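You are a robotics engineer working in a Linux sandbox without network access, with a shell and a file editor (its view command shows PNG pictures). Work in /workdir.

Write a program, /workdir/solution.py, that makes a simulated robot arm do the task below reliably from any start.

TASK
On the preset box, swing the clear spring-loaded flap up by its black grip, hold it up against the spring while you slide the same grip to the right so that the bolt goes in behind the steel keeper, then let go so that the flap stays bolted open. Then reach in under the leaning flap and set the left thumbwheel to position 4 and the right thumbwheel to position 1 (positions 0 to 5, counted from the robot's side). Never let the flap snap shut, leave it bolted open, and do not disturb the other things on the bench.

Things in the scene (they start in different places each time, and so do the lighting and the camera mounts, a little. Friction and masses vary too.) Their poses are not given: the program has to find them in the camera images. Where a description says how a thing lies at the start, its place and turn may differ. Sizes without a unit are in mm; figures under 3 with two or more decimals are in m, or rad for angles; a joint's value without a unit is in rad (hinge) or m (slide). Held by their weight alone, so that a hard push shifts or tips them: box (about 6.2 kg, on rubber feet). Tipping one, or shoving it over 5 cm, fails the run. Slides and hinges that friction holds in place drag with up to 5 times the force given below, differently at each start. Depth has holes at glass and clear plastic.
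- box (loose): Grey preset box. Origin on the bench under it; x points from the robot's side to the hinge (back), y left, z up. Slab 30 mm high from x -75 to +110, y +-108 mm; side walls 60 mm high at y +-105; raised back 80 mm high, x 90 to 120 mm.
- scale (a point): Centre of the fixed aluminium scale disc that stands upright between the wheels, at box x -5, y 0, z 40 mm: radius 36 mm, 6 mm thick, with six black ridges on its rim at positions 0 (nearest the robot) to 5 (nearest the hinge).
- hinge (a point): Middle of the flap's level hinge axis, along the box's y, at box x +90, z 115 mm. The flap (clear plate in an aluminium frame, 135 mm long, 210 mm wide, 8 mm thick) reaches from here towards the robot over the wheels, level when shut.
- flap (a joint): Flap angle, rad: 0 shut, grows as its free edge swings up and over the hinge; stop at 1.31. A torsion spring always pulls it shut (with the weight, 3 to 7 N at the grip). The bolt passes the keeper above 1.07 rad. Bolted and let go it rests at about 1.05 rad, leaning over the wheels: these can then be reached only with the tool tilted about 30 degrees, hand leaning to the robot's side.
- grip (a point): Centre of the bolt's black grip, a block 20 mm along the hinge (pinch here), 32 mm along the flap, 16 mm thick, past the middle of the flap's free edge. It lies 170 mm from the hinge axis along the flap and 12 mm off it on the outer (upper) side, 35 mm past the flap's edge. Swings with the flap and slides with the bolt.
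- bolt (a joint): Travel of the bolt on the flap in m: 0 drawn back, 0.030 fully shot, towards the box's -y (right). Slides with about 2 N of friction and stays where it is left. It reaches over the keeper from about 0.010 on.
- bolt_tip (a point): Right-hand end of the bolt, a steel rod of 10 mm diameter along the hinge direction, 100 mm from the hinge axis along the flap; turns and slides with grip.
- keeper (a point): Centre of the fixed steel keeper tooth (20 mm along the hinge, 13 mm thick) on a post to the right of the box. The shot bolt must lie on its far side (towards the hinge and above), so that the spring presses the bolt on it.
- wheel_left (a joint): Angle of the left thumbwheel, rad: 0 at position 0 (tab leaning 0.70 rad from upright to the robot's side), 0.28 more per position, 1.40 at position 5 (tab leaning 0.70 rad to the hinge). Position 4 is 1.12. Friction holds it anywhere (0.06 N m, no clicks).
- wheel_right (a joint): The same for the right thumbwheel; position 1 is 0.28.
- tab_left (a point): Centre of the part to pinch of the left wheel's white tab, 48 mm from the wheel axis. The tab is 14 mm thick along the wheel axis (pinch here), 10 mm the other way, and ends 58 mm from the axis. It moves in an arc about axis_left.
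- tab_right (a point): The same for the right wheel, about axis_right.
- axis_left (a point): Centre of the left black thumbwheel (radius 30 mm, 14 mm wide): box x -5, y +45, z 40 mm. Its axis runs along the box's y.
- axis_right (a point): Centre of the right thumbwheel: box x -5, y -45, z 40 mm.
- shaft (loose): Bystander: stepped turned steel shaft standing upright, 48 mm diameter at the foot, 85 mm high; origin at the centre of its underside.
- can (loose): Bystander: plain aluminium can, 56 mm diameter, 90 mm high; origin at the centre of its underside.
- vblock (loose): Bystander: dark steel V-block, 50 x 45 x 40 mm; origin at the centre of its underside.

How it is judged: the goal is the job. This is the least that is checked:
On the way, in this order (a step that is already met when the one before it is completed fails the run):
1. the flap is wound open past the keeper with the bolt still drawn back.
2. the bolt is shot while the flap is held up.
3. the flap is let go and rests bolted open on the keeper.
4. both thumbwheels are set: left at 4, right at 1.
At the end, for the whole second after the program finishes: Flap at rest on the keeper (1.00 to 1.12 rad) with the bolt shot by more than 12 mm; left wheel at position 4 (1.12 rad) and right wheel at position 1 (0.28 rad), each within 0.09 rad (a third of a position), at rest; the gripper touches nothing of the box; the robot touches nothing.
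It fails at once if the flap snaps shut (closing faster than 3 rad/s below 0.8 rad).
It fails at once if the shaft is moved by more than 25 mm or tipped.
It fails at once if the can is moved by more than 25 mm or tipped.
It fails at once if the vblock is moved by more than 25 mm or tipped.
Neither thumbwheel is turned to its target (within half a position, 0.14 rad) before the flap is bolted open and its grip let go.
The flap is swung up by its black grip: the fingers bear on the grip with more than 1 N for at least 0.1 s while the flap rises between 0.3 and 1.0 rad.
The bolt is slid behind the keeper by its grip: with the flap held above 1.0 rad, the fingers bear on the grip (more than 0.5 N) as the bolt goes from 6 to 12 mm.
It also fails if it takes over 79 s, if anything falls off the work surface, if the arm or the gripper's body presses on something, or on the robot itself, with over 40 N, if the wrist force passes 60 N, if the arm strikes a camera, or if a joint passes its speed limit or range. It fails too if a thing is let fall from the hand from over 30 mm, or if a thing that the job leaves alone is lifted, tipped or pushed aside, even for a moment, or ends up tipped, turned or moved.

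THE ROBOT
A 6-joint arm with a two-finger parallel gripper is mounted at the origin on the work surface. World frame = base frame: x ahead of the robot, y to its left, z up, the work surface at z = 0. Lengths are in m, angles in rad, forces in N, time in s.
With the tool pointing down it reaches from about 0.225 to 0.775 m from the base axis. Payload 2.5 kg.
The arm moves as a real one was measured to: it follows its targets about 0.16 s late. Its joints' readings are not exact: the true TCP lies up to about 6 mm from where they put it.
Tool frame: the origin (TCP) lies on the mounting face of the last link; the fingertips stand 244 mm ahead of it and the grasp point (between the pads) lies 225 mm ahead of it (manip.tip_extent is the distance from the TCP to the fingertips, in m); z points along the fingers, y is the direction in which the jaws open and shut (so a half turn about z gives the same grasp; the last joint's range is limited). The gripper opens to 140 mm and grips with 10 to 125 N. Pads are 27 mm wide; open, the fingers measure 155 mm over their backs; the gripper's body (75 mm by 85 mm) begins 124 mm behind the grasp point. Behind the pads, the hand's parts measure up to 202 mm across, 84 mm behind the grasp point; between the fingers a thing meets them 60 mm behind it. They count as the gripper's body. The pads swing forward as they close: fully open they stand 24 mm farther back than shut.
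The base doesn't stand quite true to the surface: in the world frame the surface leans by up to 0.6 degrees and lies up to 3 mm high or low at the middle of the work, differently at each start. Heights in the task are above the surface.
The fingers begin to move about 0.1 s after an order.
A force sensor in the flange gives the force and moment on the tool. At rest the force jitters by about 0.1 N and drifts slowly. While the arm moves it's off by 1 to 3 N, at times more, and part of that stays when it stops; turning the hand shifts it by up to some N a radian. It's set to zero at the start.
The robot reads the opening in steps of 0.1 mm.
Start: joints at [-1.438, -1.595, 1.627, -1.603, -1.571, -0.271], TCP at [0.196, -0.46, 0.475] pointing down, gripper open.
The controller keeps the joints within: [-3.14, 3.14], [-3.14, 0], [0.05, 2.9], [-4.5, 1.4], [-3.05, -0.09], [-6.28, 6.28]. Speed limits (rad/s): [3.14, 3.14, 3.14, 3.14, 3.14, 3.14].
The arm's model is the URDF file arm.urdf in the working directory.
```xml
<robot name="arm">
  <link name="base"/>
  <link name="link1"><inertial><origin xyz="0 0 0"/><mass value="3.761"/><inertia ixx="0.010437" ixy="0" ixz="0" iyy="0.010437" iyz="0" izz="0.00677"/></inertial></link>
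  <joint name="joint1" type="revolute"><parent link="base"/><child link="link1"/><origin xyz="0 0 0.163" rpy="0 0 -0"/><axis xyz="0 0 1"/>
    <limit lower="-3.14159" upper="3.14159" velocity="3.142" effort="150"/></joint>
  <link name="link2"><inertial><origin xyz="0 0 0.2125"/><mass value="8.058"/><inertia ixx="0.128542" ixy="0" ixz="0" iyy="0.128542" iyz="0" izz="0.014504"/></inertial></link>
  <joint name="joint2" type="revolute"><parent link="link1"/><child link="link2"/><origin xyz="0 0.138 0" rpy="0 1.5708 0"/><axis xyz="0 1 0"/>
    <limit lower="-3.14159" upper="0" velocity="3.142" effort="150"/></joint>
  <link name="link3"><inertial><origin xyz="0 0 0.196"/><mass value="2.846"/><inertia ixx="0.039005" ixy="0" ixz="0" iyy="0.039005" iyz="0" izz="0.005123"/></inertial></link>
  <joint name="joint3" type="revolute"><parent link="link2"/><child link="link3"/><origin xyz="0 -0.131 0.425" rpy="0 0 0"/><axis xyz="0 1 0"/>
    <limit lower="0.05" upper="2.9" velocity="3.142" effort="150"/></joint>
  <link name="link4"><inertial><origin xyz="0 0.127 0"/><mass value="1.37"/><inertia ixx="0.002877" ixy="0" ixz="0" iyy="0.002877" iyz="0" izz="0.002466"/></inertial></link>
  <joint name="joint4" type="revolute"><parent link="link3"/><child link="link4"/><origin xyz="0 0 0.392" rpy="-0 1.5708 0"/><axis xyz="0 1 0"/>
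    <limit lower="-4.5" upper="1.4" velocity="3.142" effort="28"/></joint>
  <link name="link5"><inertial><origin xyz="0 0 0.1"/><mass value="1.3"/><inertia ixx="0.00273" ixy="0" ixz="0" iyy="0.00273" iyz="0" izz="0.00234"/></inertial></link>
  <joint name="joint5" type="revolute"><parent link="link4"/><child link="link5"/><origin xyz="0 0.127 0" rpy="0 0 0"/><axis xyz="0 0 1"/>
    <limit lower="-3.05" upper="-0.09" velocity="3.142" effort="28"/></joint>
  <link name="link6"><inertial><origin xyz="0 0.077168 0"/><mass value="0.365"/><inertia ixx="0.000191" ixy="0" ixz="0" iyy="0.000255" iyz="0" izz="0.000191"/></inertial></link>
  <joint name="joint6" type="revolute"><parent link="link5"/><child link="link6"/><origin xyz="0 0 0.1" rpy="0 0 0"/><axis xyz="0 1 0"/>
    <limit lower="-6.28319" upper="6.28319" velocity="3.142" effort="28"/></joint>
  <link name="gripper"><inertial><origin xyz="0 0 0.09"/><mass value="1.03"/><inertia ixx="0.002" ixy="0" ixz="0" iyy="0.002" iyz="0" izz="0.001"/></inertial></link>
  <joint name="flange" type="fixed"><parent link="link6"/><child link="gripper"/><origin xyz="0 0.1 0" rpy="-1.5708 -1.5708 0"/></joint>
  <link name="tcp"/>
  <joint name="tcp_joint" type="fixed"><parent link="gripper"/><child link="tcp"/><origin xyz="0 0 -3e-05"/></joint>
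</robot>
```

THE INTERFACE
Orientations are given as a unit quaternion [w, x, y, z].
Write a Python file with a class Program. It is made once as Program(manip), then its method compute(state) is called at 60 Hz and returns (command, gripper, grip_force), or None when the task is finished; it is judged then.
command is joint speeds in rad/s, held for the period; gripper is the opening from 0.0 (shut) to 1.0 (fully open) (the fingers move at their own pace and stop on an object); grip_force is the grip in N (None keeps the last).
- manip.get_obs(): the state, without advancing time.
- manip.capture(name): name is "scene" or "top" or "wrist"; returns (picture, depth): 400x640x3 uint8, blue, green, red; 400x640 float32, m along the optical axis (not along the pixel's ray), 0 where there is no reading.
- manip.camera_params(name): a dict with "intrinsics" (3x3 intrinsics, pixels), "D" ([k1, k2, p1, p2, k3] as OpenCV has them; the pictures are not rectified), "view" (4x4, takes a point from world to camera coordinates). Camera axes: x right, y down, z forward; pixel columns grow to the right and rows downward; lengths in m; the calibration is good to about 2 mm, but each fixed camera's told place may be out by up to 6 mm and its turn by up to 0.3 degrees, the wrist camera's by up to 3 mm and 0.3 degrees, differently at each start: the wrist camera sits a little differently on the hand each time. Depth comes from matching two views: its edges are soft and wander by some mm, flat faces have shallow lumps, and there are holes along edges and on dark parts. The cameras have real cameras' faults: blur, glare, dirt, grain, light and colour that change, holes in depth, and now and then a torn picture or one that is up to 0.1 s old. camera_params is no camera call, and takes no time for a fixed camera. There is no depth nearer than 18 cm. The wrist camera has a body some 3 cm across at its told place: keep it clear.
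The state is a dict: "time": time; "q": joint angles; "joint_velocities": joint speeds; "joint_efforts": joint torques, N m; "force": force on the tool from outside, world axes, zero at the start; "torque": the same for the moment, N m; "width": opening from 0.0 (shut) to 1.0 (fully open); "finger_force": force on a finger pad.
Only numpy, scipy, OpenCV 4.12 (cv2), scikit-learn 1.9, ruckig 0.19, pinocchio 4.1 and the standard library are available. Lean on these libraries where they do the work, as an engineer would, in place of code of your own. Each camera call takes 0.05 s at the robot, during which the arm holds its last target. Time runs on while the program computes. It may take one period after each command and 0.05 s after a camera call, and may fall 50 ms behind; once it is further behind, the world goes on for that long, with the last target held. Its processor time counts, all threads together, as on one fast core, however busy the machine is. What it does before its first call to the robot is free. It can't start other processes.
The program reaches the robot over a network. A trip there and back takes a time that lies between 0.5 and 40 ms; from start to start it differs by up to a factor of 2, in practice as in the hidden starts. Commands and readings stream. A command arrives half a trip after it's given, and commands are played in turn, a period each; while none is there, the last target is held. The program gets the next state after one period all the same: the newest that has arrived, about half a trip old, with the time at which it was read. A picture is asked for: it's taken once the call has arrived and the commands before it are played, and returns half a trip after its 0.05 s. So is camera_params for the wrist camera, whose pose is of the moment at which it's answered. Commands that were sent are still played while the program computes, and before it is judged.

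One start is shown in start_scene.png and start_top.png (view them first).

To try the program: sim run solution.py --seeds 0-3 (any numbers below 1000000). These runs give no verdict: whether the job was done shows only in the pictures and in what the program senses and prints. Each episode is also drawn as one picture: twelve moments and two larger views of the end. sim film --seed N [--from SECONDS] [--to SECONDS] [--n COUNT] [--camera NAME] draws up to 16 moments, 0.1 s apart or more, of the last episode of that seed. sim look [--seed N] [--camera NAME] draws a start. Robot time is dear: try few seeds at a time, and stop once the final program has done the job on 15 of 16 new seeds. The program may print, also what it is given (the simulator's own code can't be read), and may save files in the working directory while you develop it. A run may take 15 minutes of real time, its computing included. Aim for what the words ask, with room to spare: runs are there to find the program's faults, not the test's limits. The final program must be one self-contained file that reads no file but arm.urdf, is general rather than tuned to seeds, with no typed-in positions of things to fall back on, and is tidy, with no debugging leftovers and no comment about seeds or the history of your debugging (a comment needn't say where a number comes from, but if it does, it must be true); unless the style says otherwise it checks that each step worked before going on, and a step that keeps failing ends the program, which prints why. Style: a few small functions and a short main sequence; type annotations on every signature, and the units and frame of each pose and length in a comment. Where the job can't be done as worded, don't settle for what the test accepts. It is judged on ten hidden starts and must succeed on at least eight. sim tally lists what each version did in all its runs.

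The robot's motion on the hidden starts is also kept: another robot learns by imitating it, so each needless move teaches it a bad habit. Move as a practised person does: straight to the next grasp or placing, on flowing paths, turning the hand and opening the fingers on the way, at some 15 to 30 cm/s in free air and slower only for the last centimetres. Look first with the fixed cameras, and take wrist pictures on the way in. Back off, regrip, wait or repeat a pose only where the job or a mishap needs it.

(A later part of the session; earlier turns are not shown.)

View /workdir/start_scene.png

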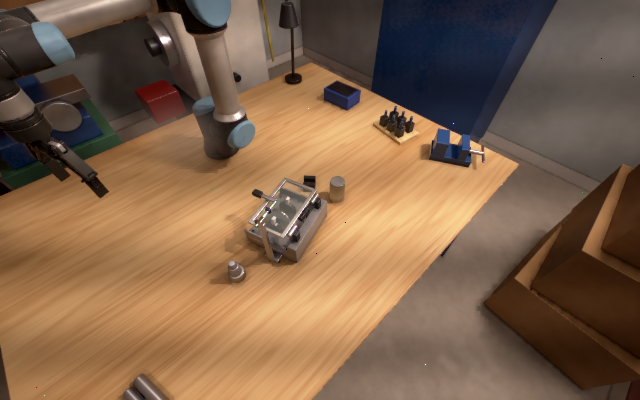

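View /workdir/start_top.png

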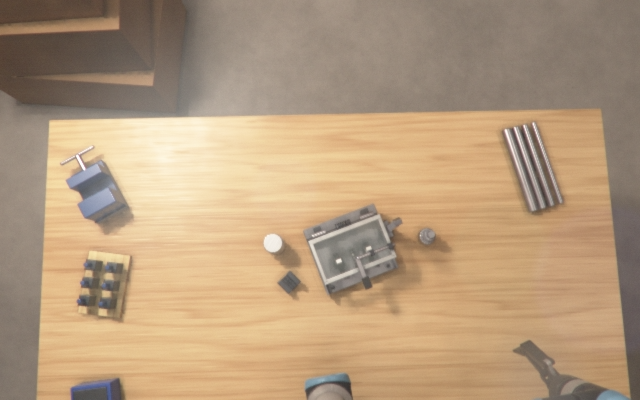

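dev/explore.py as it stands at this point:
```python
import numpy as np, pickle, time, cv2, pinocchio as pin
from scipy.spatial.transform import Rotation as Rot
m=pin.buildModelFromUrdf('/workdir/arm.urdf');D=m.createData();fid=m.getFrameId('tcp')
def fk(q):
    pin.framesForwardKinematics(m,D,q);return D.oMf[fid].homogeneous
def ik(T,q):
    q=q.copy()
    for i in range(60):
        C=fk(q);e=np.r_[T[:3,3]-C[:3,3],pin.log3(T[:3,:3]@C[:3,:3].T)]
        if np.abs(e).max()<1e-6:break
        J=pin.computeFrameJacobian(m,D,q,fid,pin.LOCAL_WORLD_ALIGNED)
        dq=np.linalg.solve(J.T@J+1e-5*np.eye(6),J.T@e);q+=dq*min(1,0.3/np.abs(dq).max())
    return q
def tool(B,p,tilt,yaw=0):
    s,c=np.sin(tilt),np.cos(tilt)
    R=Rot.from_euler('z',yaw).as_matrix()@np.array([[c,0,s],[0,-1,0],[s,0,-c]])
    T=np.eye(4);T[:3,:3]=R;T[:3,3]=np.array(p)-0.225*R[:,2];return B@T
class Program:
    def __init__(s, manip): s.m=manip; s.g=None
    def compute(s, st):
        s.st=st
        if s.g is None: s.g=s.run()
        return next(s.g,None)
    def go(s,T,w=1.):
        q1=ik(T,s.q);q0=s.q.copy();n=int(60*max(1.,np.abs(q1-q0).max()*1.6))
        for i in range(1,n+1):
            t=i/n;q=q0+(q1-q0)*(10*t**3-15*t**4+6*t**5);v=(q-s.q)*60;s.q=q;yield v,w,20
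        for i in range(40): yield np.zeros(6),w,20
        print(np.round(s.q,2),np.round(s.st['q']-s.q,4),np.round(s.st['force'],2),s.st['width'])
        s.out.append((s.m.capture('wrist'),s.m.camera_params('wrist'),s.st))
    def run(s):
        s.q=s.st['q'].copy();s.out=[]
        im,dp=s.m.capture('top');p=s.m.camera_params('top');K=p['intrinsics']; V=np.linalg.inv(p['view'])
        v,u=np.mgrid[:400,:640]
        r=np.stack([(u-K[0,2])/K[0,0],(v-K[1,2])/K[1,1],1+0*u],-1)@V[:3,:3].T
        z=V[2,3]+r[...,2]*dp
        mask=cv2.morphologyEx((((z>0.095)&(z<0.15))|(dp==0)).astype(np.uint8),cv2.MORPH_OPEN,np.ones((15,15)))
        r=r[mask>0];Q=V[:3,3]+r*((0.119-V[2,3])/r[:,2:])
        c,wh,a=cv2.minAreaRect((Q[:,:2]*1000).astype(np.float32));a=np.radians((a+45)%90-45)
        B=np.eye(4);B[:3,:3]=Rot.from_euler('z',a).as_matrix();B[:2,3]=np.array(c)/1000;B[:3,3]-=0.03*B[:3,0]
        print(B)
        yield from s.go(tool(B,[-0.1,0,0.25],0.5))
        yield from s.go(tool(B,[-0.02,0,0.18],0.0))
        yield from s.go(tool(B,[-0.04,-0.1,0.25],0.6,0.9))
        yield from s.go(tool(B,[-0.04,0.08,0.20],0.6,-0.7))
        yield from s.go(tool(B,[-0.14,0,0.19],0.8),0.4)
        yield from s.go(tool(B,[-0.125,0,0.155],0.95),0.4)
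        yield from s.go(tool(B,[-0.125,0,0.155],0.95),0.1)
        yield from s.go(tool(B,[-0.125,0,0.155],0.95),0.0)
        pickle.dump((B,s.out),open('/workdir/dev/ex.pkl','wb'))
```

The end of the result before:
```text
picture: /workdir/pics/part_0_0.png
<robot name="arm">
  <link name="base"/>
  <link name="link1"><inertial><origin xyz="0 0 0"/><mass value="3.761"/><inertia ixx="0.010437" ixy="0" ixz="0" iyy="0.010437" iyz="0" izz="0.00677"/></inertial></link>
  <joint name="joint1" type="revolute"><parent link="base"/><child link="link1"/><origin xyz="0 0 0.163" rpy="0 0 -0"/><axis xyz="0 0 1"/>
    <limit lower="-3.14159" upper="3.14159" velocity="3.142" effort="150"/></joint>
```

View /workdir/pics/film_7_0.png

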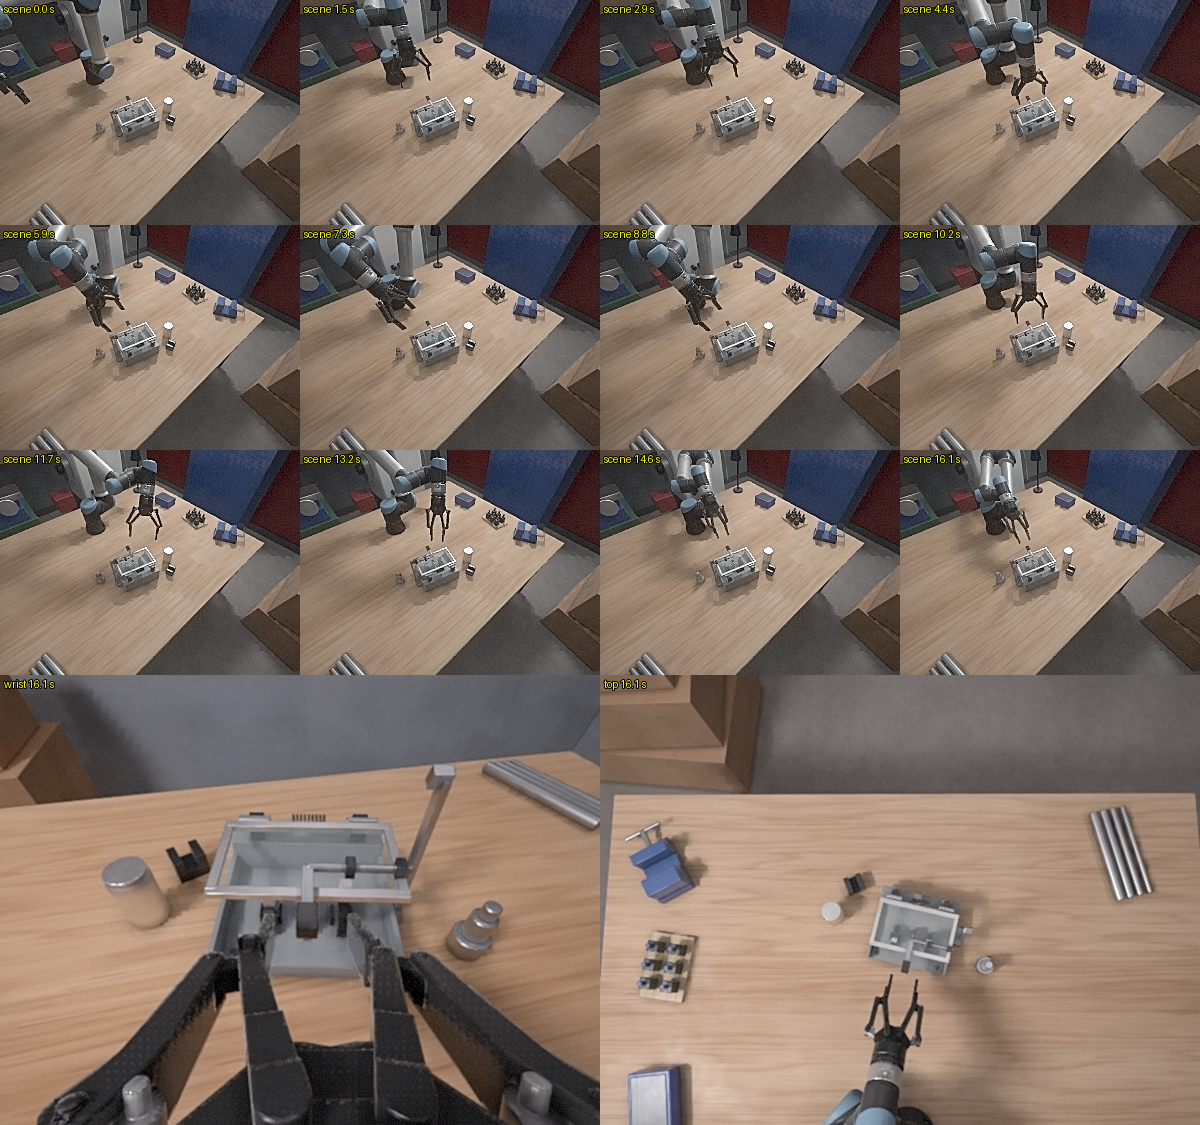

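```bash
cd /workdir; cat > dev/reach.py <<'E'
import sys;sys.path.insert(0,'dev')
from explore import *
np.set_printoptions(precision=2,suppress=True,linewidth=200)
def mk(x,y,a):
    B=np.eye(4);B[:3,:3]=Rot.from_euler('z',a).as_matrix();B[:2,3]=x,y;return B
q0=np.array([-.37,-2.17,2.24,-2.13,-1.49,-.15])
print('crash',ik(tool(mk(.5217,-.0144,-.204),[-.125,0,.155],.95),q0))
for b in [(.49,0,0),(.5,0,-.55),(.5,0,.55),(.52,0,0),(.6,0,0),(.6,.1,.5),(.6,.1,-.5)]:
    B=mk(*b);print(b)
    for nm,p,ts in [('grip',[-.08,0,.127],(.4,.55,.7,.85)),('up',[.036,0,.277],(-.2,-.35,-.5,-.65)),('tabL',[-.06,.045,.11],(.52,.6,.7)),('tabR',[-.03,-.045,.09],(.52,.6,.7))]:
        o=[]
        for t in ts:
            T=tool(B,p,t);q=ik(T,q0);o.append('%.2f:%s%s'%(t,q[[1,2,3,4]],'' if np.abs(fk(q)-T).max()<1e-3 else 'X'))
        print('  ',nm,*o)
E
python dev/reach.py
```

```text
crash [-0.62 -2.55  2.9  -2.83 -1.24 -0.25]
(0.49, 0, 0)
   grip 0.40:[-2.09  2.46 -2.3  -1.39] 0.55:[-2.21  2.59 -2.42 -1.27] 0.70:[-2.36  2.72 -2.5  -1.13] 0.85:[-2.61  2.85 -2.4  -0.92]
   up -0.20:[-1.37  1.27 -1.28 -1.62] -0.35:[-1.23  1.1  -1.1  -1.64] -0.50:[-1.1   0.92 -0.9  -1.67] -0.65:[-0.95  0.72 -0.7  -1.68]
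   tabL 0.52:[-2.03  2.56 -2.6  -1.4 ] 0.60:[-2.07  2.64 -2.71 -1.36] 0.70:[-2.1   2.73 -2.86 -1.3 ]
   tabR 0.52:[-1.89  2.54 -2.66 -1.28] 0.60:[-1.91  2.61 -2.77 -1.22] 0.70:[-1.92  2.7  -2.91 -1.13]
(0.5, 0, -0.55)
   grip 0.40:[-1.88  2.35 -2.4  -1.75] 0.55:[-1.89  2.45 -2.62 -1.84] 0.70:[-1.86  2.55 -2.87 -1.95] 0.85:[-1.75  2.64 -3.18 -2.08]
   up -0.20:[-1.37  1.28 -1.29 -1.53] -0.35:[-1.25  1.13 -1.1  -1.5 ] -0.50:[-1.13  0.97 -0.92 -1.48] -0.65:[-0.99  0.8  -0.73 -1.46]
   tabL 0.52:[-1.72  2.36 -2.65 -1.86] 0.60:[-1.7   2.41 -2.78 -1.92] 0.70:[-1.66  2.47 -2.95 -2.  ]
   tabR 0.52:[-1.8   2.5  -2.77 -1.72] 0.60:[-1.79  2.56 -2.92 -1.76] 0.70:[-1.74  2.63 -3.13 -1.81]
(0.5, 0, 0.55)
   grip 0.40:[-1.93  2.31 -2.08 -1.19] 0.55:[-1.99  2.4  -2.08 -1.03] 0.70:[-2.04  2.48 -2.02 -0.87] 0.85:[-2.06  2.54 -1.91 -0.73]
   up -0.20:[-1.37  1.29 -1.34 -1.7 ] -0.35:[-1.26  1.15 -1.18 -1.78] -0.50:[-1.14  1.   -1.01 -1.85] -0.65:[-1.01  0.84 -0.83 -1.9 ]
   tabL 0.52:[-2.02  2.47 -2.18 -1.07] 0.60:[-2.06  2.52 -2.17 -0.99] 0.70:[-2.11  2.58 -2.13 -0.88]
   tabR 0.52:[-1.7   2.32 -2.36 -1.08] 0.60:[-1.71  2.37 -2.4  -0.99] 0.70:[-1.71  2.43 -2.43 -0.88]
(0.52, 0, 0)
   grip 0.40:[-1.97  2.4  -2.37 -1.4 ] 0.55:[-2.07  2.54 -2.54 -1.31] 0.70:[-2.15  2.68 -2.71 -1.19] 0.85:[-2.21  2.83 -2.88 -1.03]
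   up -0.20:[-1.29  1.18 -1.26 -1.61] -0.35:[-1.15  0.99 -1.06 -1.64] -0.50:[-1.    0.77 -0.85 -1.66] -0.65:[-0.83  0.52 -0.62 -1.68]
   tabL 0.52:[-1.91  2.51 -2.66 -1.42] 0.60:[-1.93  2.58 -2.79 -1.38] 0.70:[-1.94  2.67 -2.97 -1.33]
   tabR 0.52:[-1.78  2.47 -2.72 -1.31] 0.60:[-1.79  2.55 -2.84 -1.25] 0.70:[-1.78  2.64 -3.02 -1.17]
(0.6, 0, 0)
   grip 0.40:[-1.72  2.24 -2.47 -1.44] 0.55:[-1.77  2.38 -2.7  -1.37] 0.70:[-1.78  2.52 -2.96 -1.29] 0.85:[-1.73  2.65 -3.27 -1.2 ]
   up -0.20:[-1.07  0.86 -1.17 -1.61] -0.35:[-0.88  0.56 -0.9  -1.63] -0.50:[-0.56 -0.02 -0.49 -1.65]X -0.65:[-0.5  -0.05 -0.37 -1.67]X
   tabL 0.52:[-1.66  2.33 -2.75 -1.45] 0.60:[-1.67  2.4  -2.89 -1.43] 0.70:[-1.65  2.49 -3.09 -1.39]
   tabR 0.52:[-1.55  2.28 -2.78 -1.36] 0.60:[-1.55  2.36 -2.92 -1.31] 0.70:[-1.53  2.44 -3.11 -1.26]
(0.6, 0.1, 0.5)
   grip 0.40:[-1.67  2.17 -2.35 -1.28] 0.55:[-1.72  2.3  -2.51 -1.15] 0.70:[-1.75  2.43 -2.68 -1.  ] 0.85:[-1.72  2.55 -2.86 -0.83]
   up -0.20:[-1.06  0.85 -1.19 -1.66] -0.35:[-0.88  0.57 -0.94 -1.72] -0.50:[-0.59  0.05 -0.56 -1.77]X -0.65:[-0.51 -0.04 -0.41 -1.81]X
   tabL 0.52:[-1.68  2.31 -2.59 -1.22] 0.60:[-1.7   2.38 -2.7  -1.15] 0.70:[-1.7   2.47 -2.84 -1.05]
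   tabR 0.52:[-1.48  2.17 -2.61 -1.18] 0.60:[-1.49  2.24 -2.72 -1.11] 0.70:[-1.48  2.31 -2.86 -1.01]
(0.6, 0.1, -0.5)
   grip 0.40:[-1.55  2.07 -2.41 -1.81] 0.55:[-1.55  2.17 -2.62 -1.92] 0.70:[-1.52  2.25 -2.85 -2.04] 0.85:[-1.44  2.33 -3.1  -2.17]
   up -0.20:[-1.1   0.91 -1.2  -1.5 ] -0.35:[-0.96  0.69 -0.97 -1.45] -0.50:[-0.77  0.38 -0.7  -1.41] -0.65:[-0.52 -0.05 -0.37 -1.38]X
   tabL 0.52:[-1.42  2.04 -2.6  -1.91] 0.60:[-1.41  2.09 -2.71 -1.98] 0.70:[-1.38  2.15 -2.86 -2.06]
   tabR 0.52:[-1.49  2.22 -2.75 -1.83] 0.60:[-1.48  2.27 -2.88 -1.88] 0.70:[-1.44  2.33 -3.06 -1.95]
```

```bash
cd /workdir; python - <<'E'
s=open('dev/explore.py').read()
i=s.index("        yield from s.go(tool(B,[-0.14,0,0.19]"); j=s.index("        pickle.dump")
s=s[:i]+"""        yield from s.go(tool(B,[-0.12,0,0.20],0.52),0.45)
        yield from s.go(tool(B,[-0.10,0,0.165],0.52),0.45)
        yield from s.go(tool(B,[-0.10,0,0.165],0.52),0.1)
        yield from s.go(tool(B,[-0.10,0,0.165],0.52),0.3)
"""+s[j:]
open('dev/explore.py','w').write(s)
E
sim run dev/explore.py --seeds 0; python -c "
import pickle,cv2,numpy as np
B,o=pickle.load(open('dev/ex.pkl','rb'))
I=[x[0][0] for x in o]
cv2.imwrite('dev/a.png',cv2.resize(np.vstack([np.hstack(I[i:i+2]) for i in (0,2)]),None,fx=1.5,fy=1.5,interpolation=cv2.INTER_CUBIC))
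cv2.imwrite('dev/b.png',cv2.resize(np.vstack([np.hstack(I[i:i+2]) for i in (4,6)]),None,fx=1.5,fy=1.5,interpolation=cv2.INTER_CUBIC))
"
```

View /workdir/dev/a.png

View /workdir/dev/b.png

```text
seed 0: ran (21.66 s)
  peaks (forces smoothed over 0.04 s; joint_speed as a share of its limit): {'wrist_N': 1.56, 'joint_speed': 0.37}
  printed:
    [[ 0.97924207  0.20269427  0.          0.52168231]
     [-0.20269427  0.97924207 -0.         -0.0144272 ]
     [-0.          0.          1.          0.        ]
     [ 0.          0.          0.          1.        ]]
    [-0.37 -2.17  2.24 -2.13 -1.49 -0.15] [ 0.  0. -0.  0. -0.  0.] [-5.16 -1.61 -3.45] 0.9997499999999999
    [-0.29 -1.57  1.78 -1.78 -1.57 -0.09] [-0. -0. -0. -0. -0.  0.] [-6.54 -2.13 -0.22] 0.9997499999999999
    [-0.95 -1.86  1.98 -1.64 -0.97 -1.67] [ 0. -0. -0. -0.  0.  0.] [-7.79 -5.97 -3.49] 0.9997499999999999
    [ 0.2  -1.66  2.05 -2.25 -2.1   1.03] [ 0. -0. -0.  0.  0.  0.] [-0.71 -1.11 -3.43] 0.9997499999999999
    [-0.39 -2.24  2.4  -2.25 -1.48 -0.17] [ 0. -0. -0.  0.  0.  0.] [-5.11 -1.85 -2.99] 0.44999999999999996
    [-0.38 -2.13  2.46 -2.41 -1.48 -0.15] [ 0. -0. -0.  0.  0.  0.] [-5.38 -1.72 -2.63] 0.44999999999999996
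    [-0.38 -2.13  2.46 -2.41 -1.48 -0.15] [ 0. -0. -0. -0.  0.  0.] [-5.38 -1.72 -2.57] 0.09974999999999999
    [-0.38 -2.13  2.46 -2.41 -1.48 -0.15] [ 0. -0. -0.  0. -0.  0.] [-5.71 -1.99 -2.43] 0.3
seed 0 drawn, picture: /workdir/pics/film_8_0.png
1 run
```

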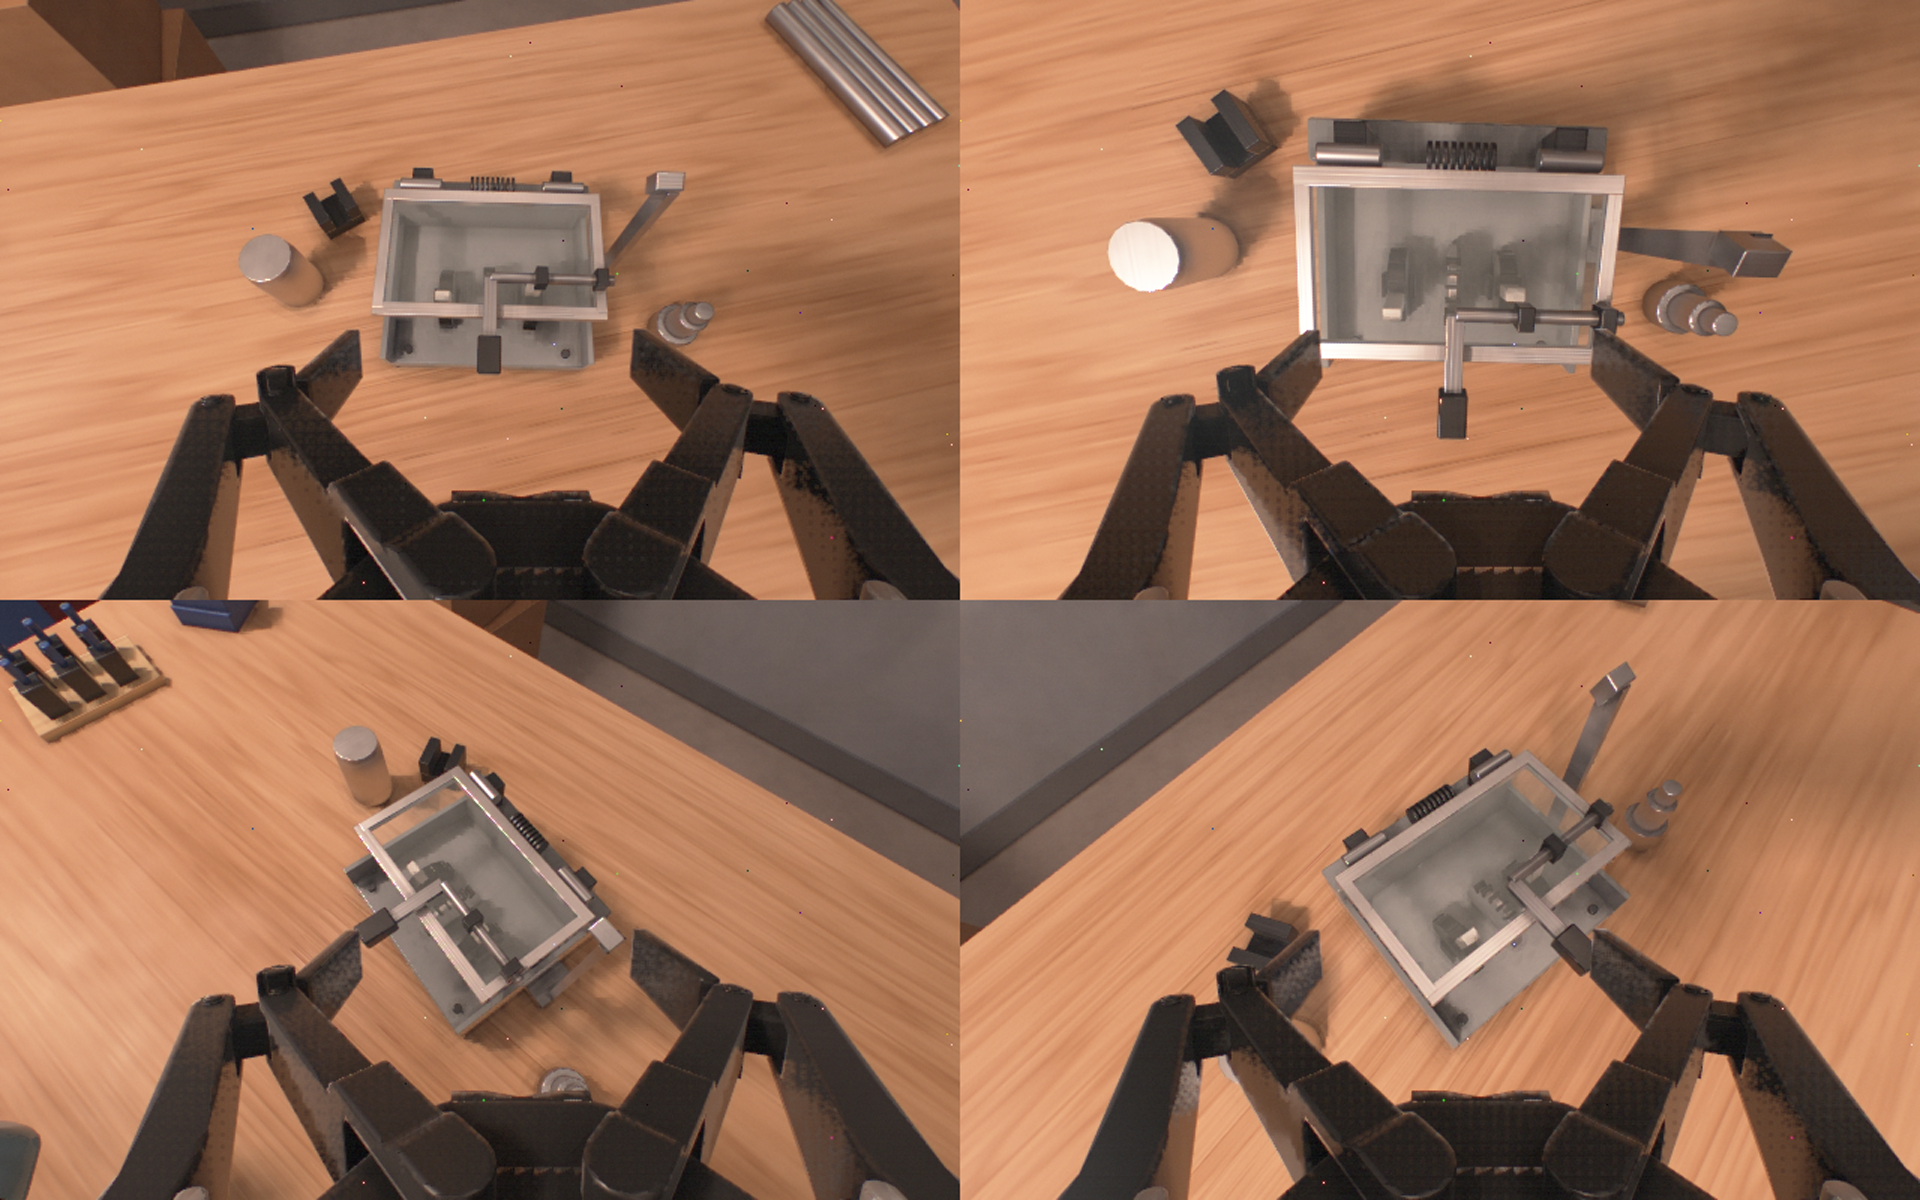

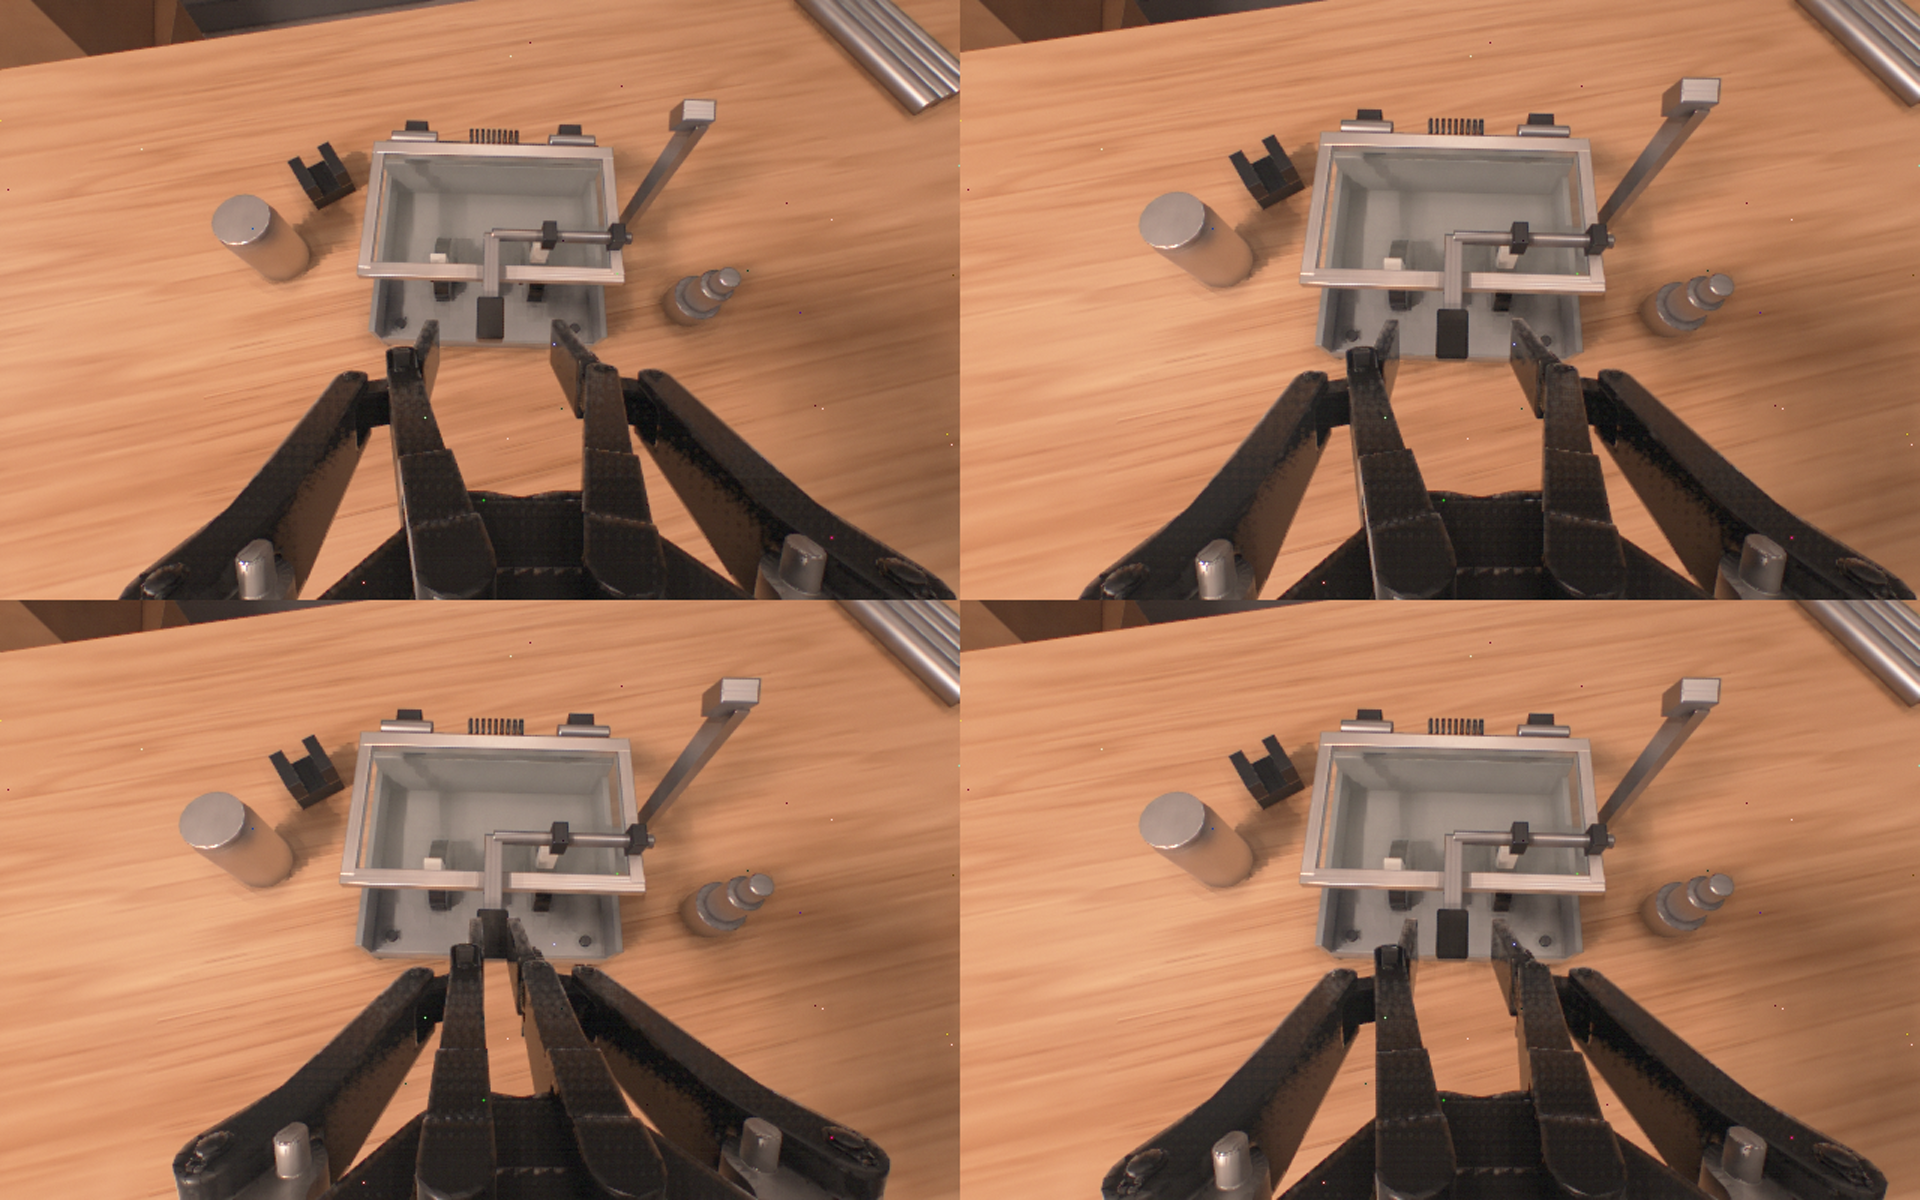

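```bash
cd /workdir; cat > dev/v3.py <<'E'
import pickle,cv2,numpy as np
B,o=pickle.load(open('dev/ex.pkl','rb'))
rows=[]
for k in (1,4,5):
    (im,dp),p,st=o[k];K=p['intrinsics'];V=np.linalg.inv(B)@np.linalg.inv(p['view'])
    v,u=np.mgrid[:400,:640]
    P=np.stack([(u-K[0,2])/K[0,0]*dp,(v-K[1,2])/K[1,1]*dp,dp],-1)@V[:3,:3].T+V[:3,3]
    h=np.clip(P[...,2]/0.16*255+20,0,255).astype(np.uint8); c=cv2.applyColorMap(h,cv2.COLORMAP_TURBO); c[dp==0]=0
    cr=lambda a:cv2.resize(a[50:300,190:510],None,fx=2,fy=2,interpolation=cv2.INTER_NEAREST)
    z=P[...,2][dp>0];print(np.median(z[np.abs(z)<.015]),np.median(z[np.abs(z-.119)<.008]))
    X,Y=np.meshgrid(.125-np.arange(500)*.0005,.16-np.arange(640)*.0005,indexing='ij')
    Q=np.stack([X,Y,0*X+.119,0*X+1],-1)@np.linalg.inv(V).T
    w=cv2.remap(im,(Q[...,0]/Q[...,2]*K[0,0]+K[0,2]).astype('f'),(Q[...,1]/Q[...,2]*K[0,0]+K[1,2]).astype('f'),cv2.INTER_CUBIC)
    rows.append(np.vstack([cr(c),w]))
cv2.imwrite('dev/a.png',np.hstack(rows))
cv2.imwrite('dev/b.png',np.vstack([cv2.resize(o[k][0][0][70:270,210:450],None,fx=5,fy=5,interpolation=cv2.INTER_CUBIC) for k in (1,5)]))
E
python dev/v3.py
```

View /workdir/dev/a.png

View /workdir/dev/b.png

```text
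-0.0024738507428434253 0.11977602756258598
-0.0051274950546567055 0.11699824332208897
-0.004835146016440417 0.11748005620406304
```

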